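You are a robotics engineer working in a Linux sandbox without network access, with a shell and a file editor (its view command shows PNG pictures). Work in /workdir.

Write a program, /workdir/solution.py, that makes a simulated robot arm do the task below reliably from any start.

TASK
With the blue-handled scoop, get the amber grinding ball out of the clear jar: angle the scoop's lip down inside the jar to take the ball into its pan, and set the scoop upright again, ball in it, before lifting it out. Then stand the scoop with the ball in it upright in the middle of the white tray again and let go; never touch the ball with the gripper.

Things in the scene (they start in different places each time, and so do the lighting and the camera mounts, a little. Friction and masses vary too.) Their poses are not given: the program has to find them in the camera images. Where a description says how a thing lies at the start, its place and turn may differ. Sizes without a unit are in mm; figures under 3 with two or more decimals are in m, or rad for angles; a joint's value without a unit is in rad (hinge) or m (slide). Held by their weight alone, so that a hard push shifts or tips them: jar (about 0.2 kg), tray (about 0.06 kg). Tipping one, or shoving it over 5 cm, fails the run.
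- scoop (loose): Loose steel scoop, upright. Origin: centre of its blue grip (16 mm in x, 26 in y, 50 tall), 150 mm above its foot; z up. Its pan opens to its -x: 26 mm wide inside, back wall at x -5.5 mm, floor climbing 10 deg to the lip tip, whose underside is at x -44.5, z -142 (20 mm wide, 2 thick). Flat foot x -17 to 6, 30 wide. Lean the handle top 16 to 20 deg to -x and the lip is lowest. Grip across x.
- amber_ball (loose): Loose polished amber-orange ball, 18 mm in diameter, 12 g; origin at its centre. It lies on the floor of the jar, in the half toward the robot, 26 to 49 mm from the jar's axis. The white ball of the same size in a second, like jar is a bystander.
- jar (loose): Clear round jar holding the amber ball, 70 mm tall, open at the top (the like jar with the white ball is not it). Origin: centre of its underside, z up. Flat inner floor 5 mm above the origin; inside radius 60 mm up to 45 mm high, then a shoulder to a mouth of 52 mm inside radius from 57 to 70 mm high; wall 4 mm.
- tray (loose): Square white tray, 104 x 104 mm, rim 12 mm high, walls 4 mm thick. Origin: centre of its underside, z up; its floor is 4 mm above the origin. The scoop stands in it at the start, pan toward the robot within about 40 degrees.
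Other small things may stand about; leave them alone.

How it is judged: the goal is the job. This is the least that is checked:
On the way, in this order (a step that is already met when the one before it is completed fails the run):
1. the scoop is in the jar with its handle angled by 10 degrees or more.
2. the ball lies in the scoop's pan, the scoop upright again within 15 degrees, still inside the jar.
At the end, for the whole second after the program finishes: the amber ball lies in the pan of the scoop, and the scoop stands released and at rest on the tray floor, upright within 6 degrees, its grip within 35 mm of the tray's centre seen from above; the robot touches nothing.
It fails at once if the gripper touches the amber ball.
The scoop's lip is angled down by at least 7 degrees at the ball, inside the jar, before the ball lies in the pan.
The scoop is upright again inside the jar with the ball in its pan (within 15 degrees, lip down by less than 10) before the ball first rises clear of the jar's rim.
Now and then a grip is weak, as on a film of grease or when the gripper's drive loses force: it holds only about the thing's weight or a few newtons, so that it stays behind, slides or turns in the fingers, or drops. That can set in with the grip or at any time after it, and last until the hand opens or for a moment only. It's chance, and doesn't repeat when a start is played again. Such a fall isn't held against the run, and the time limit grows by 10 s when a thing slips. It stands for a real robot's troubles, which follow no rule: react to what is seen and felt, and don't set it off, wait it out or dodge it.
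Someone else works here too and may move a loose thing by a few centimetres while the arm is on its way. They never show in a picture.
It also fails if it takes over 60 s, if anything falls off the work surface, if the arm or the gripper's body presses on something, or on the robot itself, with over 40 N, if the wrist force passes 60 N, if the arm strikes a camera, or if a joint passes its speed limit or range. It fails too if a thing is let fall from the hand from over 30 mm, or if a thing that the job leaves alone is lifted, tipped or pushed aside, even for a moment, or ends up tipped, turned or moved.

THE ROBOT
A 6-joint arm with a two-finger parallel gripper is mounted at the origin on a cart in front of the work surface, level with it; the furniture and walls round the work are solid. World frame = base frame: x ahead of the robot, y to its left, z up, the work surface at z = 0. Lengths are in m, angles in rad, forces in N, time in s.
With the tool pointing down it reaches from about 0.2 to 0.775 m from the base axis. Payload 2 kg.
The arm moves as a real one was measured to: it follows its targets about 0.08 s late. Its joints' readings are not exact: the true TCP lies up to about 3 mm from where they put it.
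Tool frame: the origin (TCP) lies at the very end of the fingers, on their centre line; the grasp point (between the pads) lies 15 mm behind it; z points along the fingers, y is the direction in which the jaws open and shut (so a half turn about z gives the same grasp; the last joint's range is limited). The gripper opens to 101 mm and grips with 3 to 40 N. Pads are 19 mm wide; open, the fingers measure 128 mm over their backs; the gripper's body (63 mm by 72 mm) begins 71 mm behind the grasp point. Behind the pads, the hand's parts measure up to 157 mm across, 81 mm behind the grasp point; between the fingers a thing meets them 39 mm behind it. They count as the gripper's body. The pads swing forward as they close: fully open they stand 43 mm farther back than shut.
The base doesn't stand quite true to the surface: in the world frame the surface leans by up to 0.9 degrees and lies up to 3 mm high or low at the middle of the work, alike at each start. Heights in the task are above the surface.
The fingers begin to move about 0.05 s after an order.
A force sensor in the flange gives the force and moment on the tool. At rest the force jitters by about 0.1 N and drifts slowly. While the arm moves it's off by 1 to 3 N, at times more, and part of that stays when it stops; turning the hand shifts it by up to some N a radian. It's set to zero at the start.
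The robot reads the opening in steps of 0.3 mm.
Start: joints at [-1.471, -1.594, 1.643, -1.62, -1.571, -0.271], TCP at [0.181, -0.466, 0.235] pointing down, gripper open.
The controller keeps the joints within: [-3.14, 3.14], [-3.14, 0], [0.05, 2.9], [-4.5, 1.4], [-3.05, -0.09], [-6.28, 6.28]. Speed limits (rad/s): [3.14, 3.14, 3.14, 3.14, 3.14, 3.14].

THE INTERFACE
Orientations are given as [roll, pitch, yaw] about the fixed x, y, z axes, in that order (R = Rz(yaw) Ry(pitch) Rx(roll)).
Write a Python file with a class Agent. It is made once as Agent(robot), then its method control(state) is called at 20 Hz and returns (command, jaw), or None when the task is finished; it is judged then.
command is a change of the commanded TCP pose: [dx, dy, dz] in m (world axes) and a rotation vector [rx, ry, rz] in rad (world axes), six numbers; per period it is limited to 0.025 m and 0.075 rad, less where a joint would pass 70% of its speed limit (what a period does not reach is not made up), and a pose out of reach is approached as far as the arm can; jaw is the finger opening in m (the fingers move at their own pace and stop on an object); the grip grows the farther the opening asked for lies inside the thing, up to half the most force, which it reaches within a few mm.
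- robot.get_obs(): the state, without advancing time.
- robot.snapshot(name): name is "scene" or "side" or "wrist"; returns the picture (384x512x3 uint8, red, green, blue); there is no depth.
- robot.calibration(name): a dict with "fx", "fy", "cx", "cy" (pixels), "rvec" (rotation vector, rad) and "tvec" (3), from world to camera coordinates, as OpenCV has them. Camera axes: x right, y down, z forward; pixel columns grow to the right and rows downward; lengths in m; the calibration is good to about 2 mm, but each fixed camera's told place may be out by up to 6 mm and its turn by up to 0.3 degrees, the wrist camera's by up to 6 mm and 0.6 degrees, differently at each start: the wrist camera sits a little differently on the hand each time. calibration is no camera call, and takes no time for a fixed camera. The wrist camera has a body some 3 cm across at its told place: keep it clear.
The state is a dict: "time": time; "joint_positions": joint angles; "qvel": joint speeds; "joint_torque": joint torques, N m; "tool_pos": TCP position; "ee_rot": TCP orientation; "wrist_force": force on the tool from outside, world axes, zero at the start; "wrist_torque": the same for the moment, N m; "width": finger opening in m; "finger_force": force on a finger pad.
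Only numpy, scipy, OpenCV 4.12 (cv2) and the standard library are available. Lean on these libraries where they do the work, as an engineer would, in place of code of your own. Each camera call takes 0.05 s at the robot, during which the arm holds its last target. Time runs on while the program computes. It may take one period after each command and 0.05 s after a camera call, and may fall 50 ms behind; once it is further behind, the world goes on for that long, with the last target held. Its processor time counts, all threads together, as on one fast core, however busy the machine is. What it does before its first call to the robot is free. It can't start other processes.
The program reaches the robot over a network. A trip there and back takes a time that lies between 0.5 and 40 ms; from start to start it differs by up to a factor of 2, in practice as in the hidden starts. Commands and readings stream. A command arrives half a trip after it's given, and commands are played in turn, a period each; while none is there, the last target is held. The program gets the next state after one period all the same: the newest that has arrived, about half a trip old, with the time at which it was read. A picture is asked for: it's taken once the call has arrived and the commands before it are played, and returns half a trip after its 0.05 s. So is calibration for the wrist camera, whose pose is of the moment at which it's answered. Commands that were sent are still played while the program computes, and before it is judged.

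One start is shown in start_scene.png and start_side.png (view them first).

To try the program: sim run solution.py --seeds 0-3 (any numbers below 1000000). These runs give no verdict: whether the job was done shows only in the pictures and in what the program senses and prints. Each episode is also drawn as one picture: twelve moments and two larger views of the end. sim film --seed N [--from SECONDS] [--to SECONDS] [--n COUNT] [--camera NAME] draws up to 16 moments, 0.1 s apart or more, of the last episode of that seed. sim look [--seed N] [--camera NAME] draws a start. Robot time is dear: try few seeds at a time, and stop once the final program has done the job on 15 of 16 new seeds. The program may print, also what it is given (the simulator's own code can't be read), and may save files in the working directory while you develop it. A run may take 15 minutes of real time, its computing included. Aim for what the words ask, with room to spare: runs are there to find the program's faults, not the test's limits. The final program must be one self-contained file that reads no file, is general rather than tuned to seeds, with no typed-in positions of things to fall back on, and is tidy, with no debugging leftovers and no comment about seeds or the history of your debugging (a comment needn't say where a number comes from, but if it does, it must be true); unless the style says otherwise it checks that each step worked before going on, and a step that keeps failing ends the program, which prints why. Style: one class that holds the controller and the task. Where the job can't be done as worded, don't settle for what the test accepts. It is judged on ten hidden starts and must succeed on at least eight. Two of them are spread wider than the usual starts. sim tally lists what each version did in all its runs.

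View /workdir/start_scene.png

View /workdir/start_side.png

```bash
cd /workdir; ls -la; sim --help; sim run --help; sim film --help; sim look --help; nproc; python3 -V
```

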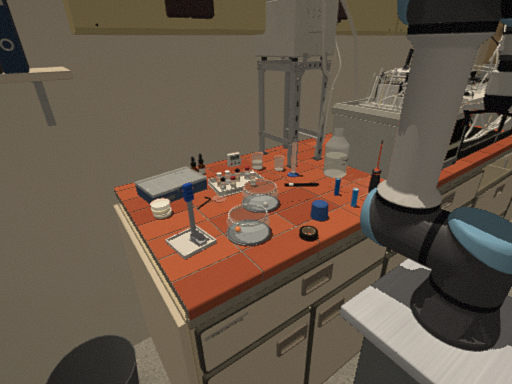

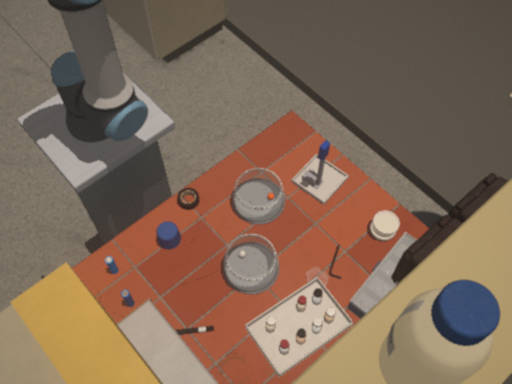

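```text
total 600
drwxr-xr-x  3 agent agent   4096 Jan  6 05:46 .
drwxr-xr-x 23 root  root    4096 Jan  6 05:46 ..
drwxr-xr-x  2 agent agent   4096 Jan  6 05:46 pics
-rw-r--r--  1 agent agent 329217 Jan  1  1970 start_scene.png
-rw-r--r--  1 agent agent 270118 Jan  1  1970 start_side.png
usage: sim [-h] {run,look,film,tally} ...

positional arguments:
  {run,look,film,tally}

options:
  -h, --help            show this help message and exit
usage: sim run [-h] [--seeds SEEDS] [--film] program

positional arguments:
  program

options:
  -h, --help     show this help message and exit
  --seeds SEEDS
  --film
usage: sim film [-h] [--seed SEED] [--from START] [--to STOP] [--n N]
                [--camera CAMERA]

options:
  -h, --help       show this help message and exit
  --seed SEED
  --from START
  --to STOP
  --n N
  --camera CAMERA
usage: sim look [-h] [--seed SEED] [--camera CAMERA]

options:
  -h, --help       show this help message and exit
  --seed SEED
  --camera CAMERA
4
Python 3.13.15
```

```bash
cd /workdir; mkdir -p dev; for s in 1 2 3; do sim look --seed $s; done; sim look --seed 1 --camera wrist; ls pics
cat > dev/p0.py <<'E'
import numpy as np, cv2, pickle, time, os
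class Agent:
    def __init__(s, robot):
        s.r=robot
    def control(s, st):
        print(st)
        d={'st':st}
        for n in ['scene','side','wrist']:
            d[n]=(s.r.snapshot(n), s.r.calibration(n)); 
            c=d[n][1]; R=cv2.Rodrigues(np.array(c['rvec'],float))[0]
            print(n,c,-R.T@np.array(c['tvec']), R)
        k=len([f for f in os.listdir('dev') if f.startswith('start')])
        pickle.dump(d,open('dev/start%d.pkl'%k,'wb'))
        return None
E
sim run dev/p0.py --seeds 0-1; ls dev
```

```text
picture: /workdir/pics/look_1.png
picture: /workdir/pics/look_2.png
picture: /workdir/pics/look_3.png
picture: /workdir/pics/look_4.png
look_1.png
look_2.png
look_3.png
look_4.png
seed 0: ran (1.49 s)
  peaks (forces smoothed over 0.04 s; joint_speed as a share of its limit): {'wrist_N': 0.02, 'joint_speed': 0.0}
  printed:
    {'time': 0.0, 'joint_positions': array([-1.471296, -1.5939  ,  1.6434  , -1.6203  , -1.5708  , -0.271308]), 'qvel': array([ 0.00080113, -0.00032371, -0.00130867, -0.00126953, -0.00083504,
           -0.000351  ]), 'joint_torque': array([-2.12037646e-01, -2.11920982e+01, -2.25226670e+01, -2.45513572e+00,
           -1.49597941e-02,  1.72266462e-02]), 'tool_pos': array([ 0.18118655, -0.46600942,  0.23499387]), 'ee_rot': array([ 3.14158813e+00, -2.55445470e-06, -1.19998800e+00]), 'wrist_force': array([0., 0., 0.]), 'wrist_torque': array([-8.06386705e-05, -1.13461186e-03,  6.86338511e-04]), 'finger_force': 0.0, 'width': 0.10082}
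    scene {'fx': 287.6593112139589, 'fy': 287.6593112139589, 'cx': 254.73091865123777, 'cy': 191.37388236967254, 'rvec': array([ 1.05441818, -2.07549027,  1.22712798]), 'tvec': array([0.37397747, 0.24570053, 0.57380033])} [-0.11826884  0.51763324  0.49753697] [[-0.57209303 -0.81943673 -0.0351141 ]
     [-0.36416047  0.29213507 -0.88433266]
     [ 0.73491273 -0.49313339 -0.46553491]]
    side {'fx': 574.0016576235387, 'fy': 574.0016576235387, 'cx': 253.22286019435052, 'cy': 192.74483627778983, 'rvec': array([ 2.38296503,  1.12990628, -0.31250108]), 'tvec': array([-0.40458205, -0.21166393,  1.56893448])} [ 1.02051617 -0.31111027  1.2376594 ] [[ 6.32825016e-01  7.74294792e-01 -2.70715850e-04]
     [ 6.64395671e-01 -5.43184815e-01 -5.13350416e-01]
     [-3.97631602e-01  3.24681123e-01 -8.58179047e-01]]
    wrist {'fx': 307.1105454843554, 'fy': 307.1105454843554, 'cx': 247.73075874376477, 'cy': 193.39915380133388, 'rvec': array([-0.55829308,  2.96984761,  0.560096  ]), 'tvec': array([-0.02299594,  0.3934743 ,  0.59064261])} [ 0.18965245 -0.55025184  0.40677314] [[-9.31749698e-01 -3.63101156e-01 -2.27450208e-04]
     [-3.38241745e-01  8.67730117e-01  3.64193583e-01]
     [-1.32041745e-01  3.39414194e-01 -9.31323243e-01]]
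seed 1: ran (1.47 s)
  peaks (forces smoothed over 0.04 s; joint_speed as a share of its limit): {'wrist_N': 0.02, 'joint_speed': 0.0}
  printed:
    {'time': 0.0, 'joint_positions': array([-1.471296, -1.5939  ,  1.6434  , -1.6203  , -1.5708  , -0.271296]), 'qvel': array([-0.00025384,  0.00041997, -0.00108366, -0.00069809,  0.00210062,
            0.00098013]), 'joint_torque': array([ -0.20271411, -21.24847759, -22.50138744,  -2.44875069,
             0.03255086,   0.04006676]), 'tool_pos': array([ 0.18118655, -0.46600942,  0.23499387]), 'ee_rot': array([ 3.14158813e+00, -2.55450898e-06, -1.20000000e+00]), 'wrist_force': array([0., 0., 0.]), 'wrist_torque': array([0.0131508 , 0.00876669, 0.00495536]), 'finger_force': 0.0, 'width': 0.10082}
    scene {'fx': 287.6593112139589, 'fy': 287.6593112139589, 'cx': 254.73091865123777, 'cy': 191.37388236967254, 'rvec': array([ 1.11112034, -2.04287231,  1.22133145]), 'tvec': array([0.40540117, 0.26339251, 0.56073901])} [-0.1021096   0.53599326  0.50043862] [[-0.53567238 -0.8442906  -0.01511552]
     [-0.38635408  0.26096624 -0.88466216]
     [ 0.75085659 -0.46804915 -0.46598753]]
    side {'fx': 574.0016576235387, 'fy': 574.0016576235387, 'cx': 253.22286019435052, 'cy': 192.74483627778983, 'rvec': array([ 2.37516429,  1.1782032 , -0.31373135]), 'tvec': array([-0.38858114, -0.24170121,  1.59747756])} [ 1.0379994  -0.30632588  1.26098018] [[ 0.60566777  0.79571238  0.00289113]
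     [ 0.68890616 -0.52254547 -0.50234902]
     [-0.39821459  0.30624833 -0.86466011]]
    wrist {'fx': 307.1105454843554, 'fy': 307.1105454843554, 'cx': 247.73075874376477, 'cy': 193.39915380133388, 'rvec': array([-0.55829328,  2.96984743,  0.56009599]), 'tvec': array([-0.02298555,  0.39347559,  0.59064186])} [ 0.18966261 -0.55024889  0.40677196] [[-9.31749635e-01 -3.63101316e-01 -2.27343734e-04]
     [-3.38241854e-01  8.67730060e-01  3.64193617e-01]
     [-1.32041909e-01  3.39414167e-01 -9.31323229e-01]]
2 run
p0.py
start0.pkl
start1.pkl
```

```bash
cd /workdir; python3 -c "
import cv2,numpy as np
for i in range(1,5): print(cv2.imread('pics/look_%d.png'%i).shape)
"
```

View /workdir/pics/look_1.png

View /workdir/pics/look_4.png

```text
(384, 512, 3)
(384, 512, 3)
(384, 512, 3)
(384, 512, 3)
```

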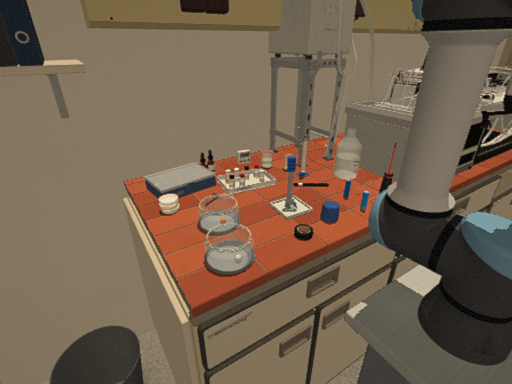

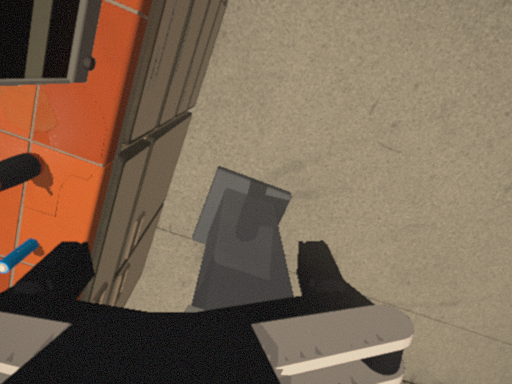

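```bash
cd /workdir; rm pics/*; for s in 0 1 2 3 4 5 6 7 8 9 10 11; do sim look --seed $s --camera side >/dev/null; sim look --seed $s --camera scene >/dev/null; done; ls pics; python3 -c "
import cv2,numpy as np,glob
fs=sorted(glob.glob('pics/look_*.png'),key=lambda f:int(f[10:-4]))
a=[cv2.imread(f) for f in fs]
s=[x[70:384,60:460] for x in a[0::2]]
cv2.imwrite('dev/m_side.png',np.vstack([np.hstack(s[i*4:i*4+4]) for i in range(3)]))
s=[cv2.resize(x[130:300,110:400],None,fx=1.5,fy=1.5,interpolation=cv2.INTER_CUBIC) for x in a[1::2]]
cv2.imwrite('dev/m_scene.png',np.vstack([np.hstack(s[i*4:i*4+4]) for i in range(3)]))
"
```

View /workdir/dev/m_side.png

View /workdir/dev/m_scene.png

```text
look_10.png
look_11.png
look_12.png
look_13.png
look_14.png
look_15.png
look_16.png
look_17.png
look_18.png
look_19.png
look_20.png
look_21.png
look_22.png
look_23.png
look_24.png
look_25.png
look_26.png
look_27.png
look_28.png
look_5.png
look_6.png
look_7.png
look_8.png
look_9.png
```

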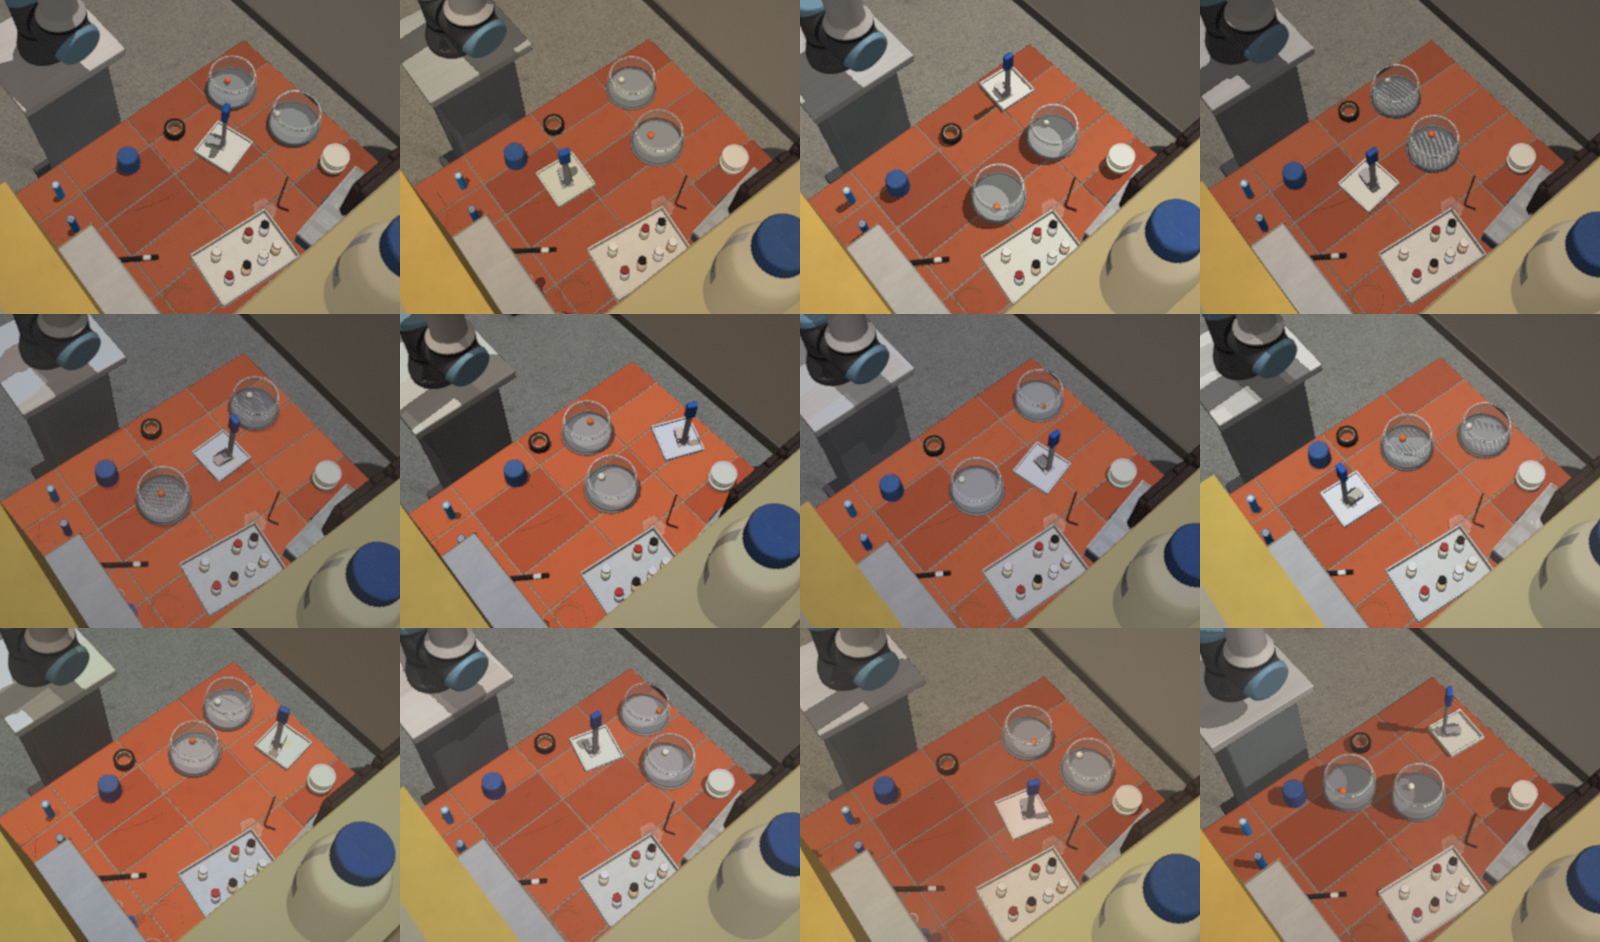

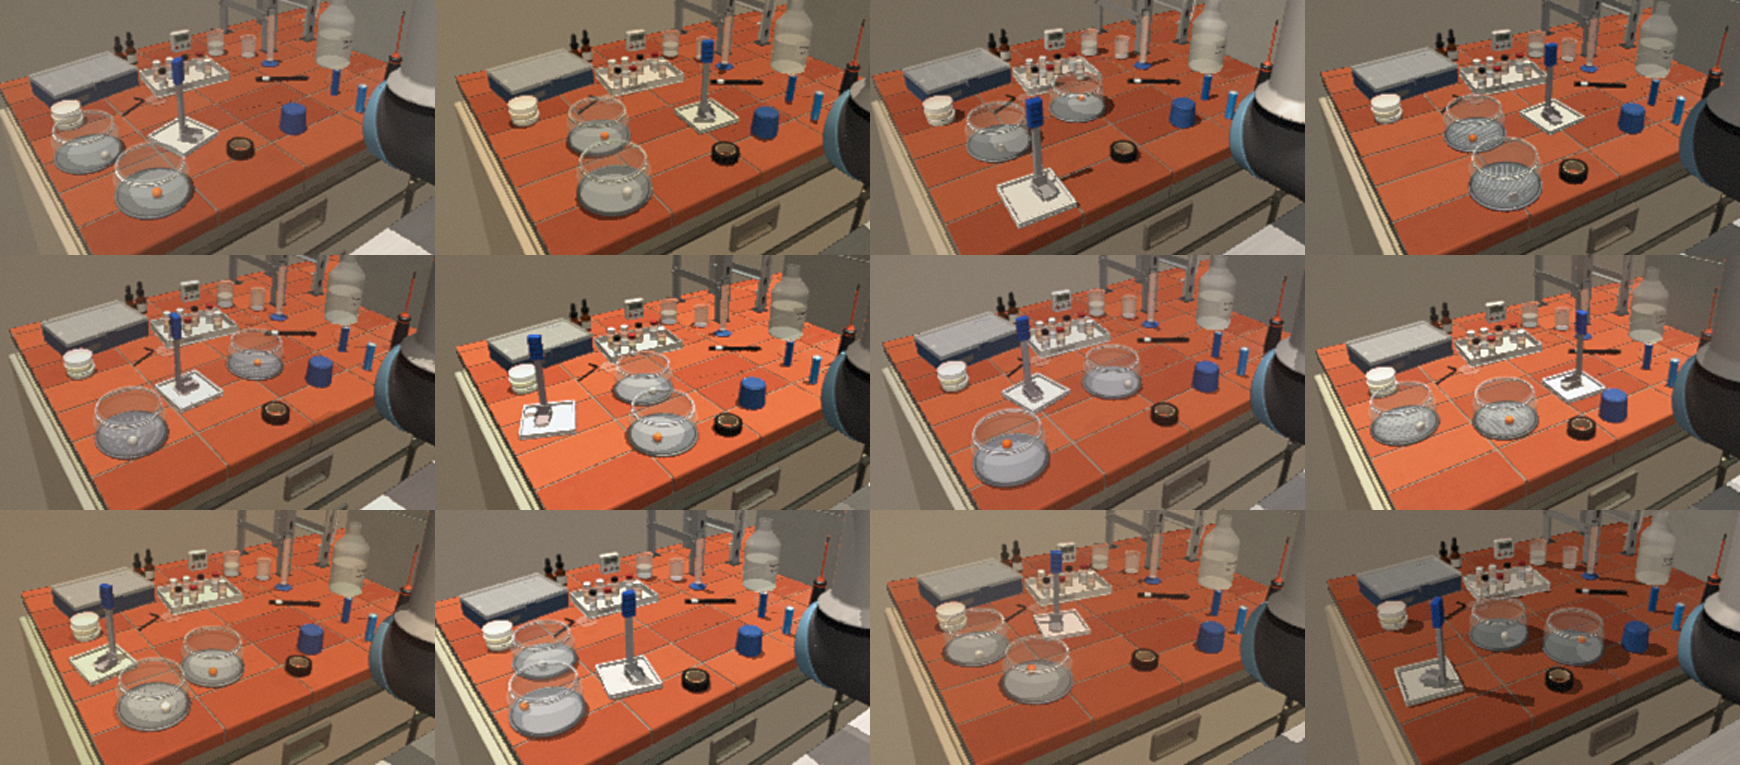

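```bash
cd /workdir; cat > dev/rect.py <<'E'
import numpy as np,cv2,pickle
out=[]
for k in (0,1):
    d=pickle.load(open('dev/start%d.pkl'%k,'rb')); row=[]
    for n in ('side','scene'):
        im,c=d[n]
        xs=np.arange(0.9,0.2,-0.00125); ys=np.arange(0.5,-0.5,-0.00125)
        X,Y=np.meshgrid(xs,ys,indexing='ij'); P=np.stack([X,Y,0*X+.005],-1)
        R=cv2.Rodrigues(c['rvec'])[0]; Q=P@R.T+c['tvec']
        u=(Q[...,0]/Q[...,2]*c['fx']+c['cx']).astype('f4'); v=(Q[...,1]/Q[...,2]*c['fy']+c['cy']).astype('f4')
        o=cv2.remap(im,u,v,cv2.INTER_CUBIC)[...,::-1].copy()
        for i in range(0,560,80): cv2.putText(o,'%.1f'%xs[i],(0,i+5),0,.4,(0,255,0)); 
        for i in range(0,800,80): cv2.putText(o,'%.1f'%ys[i],(i-10,555),0,.4,(0,255,0))
        row.append(o)
    out.append(np.hstack(row))
cv2.imwrite('dev/o.png',np.vstack(out))
E
python3 dev/rect.py
```

View /workdir/dev/o.png

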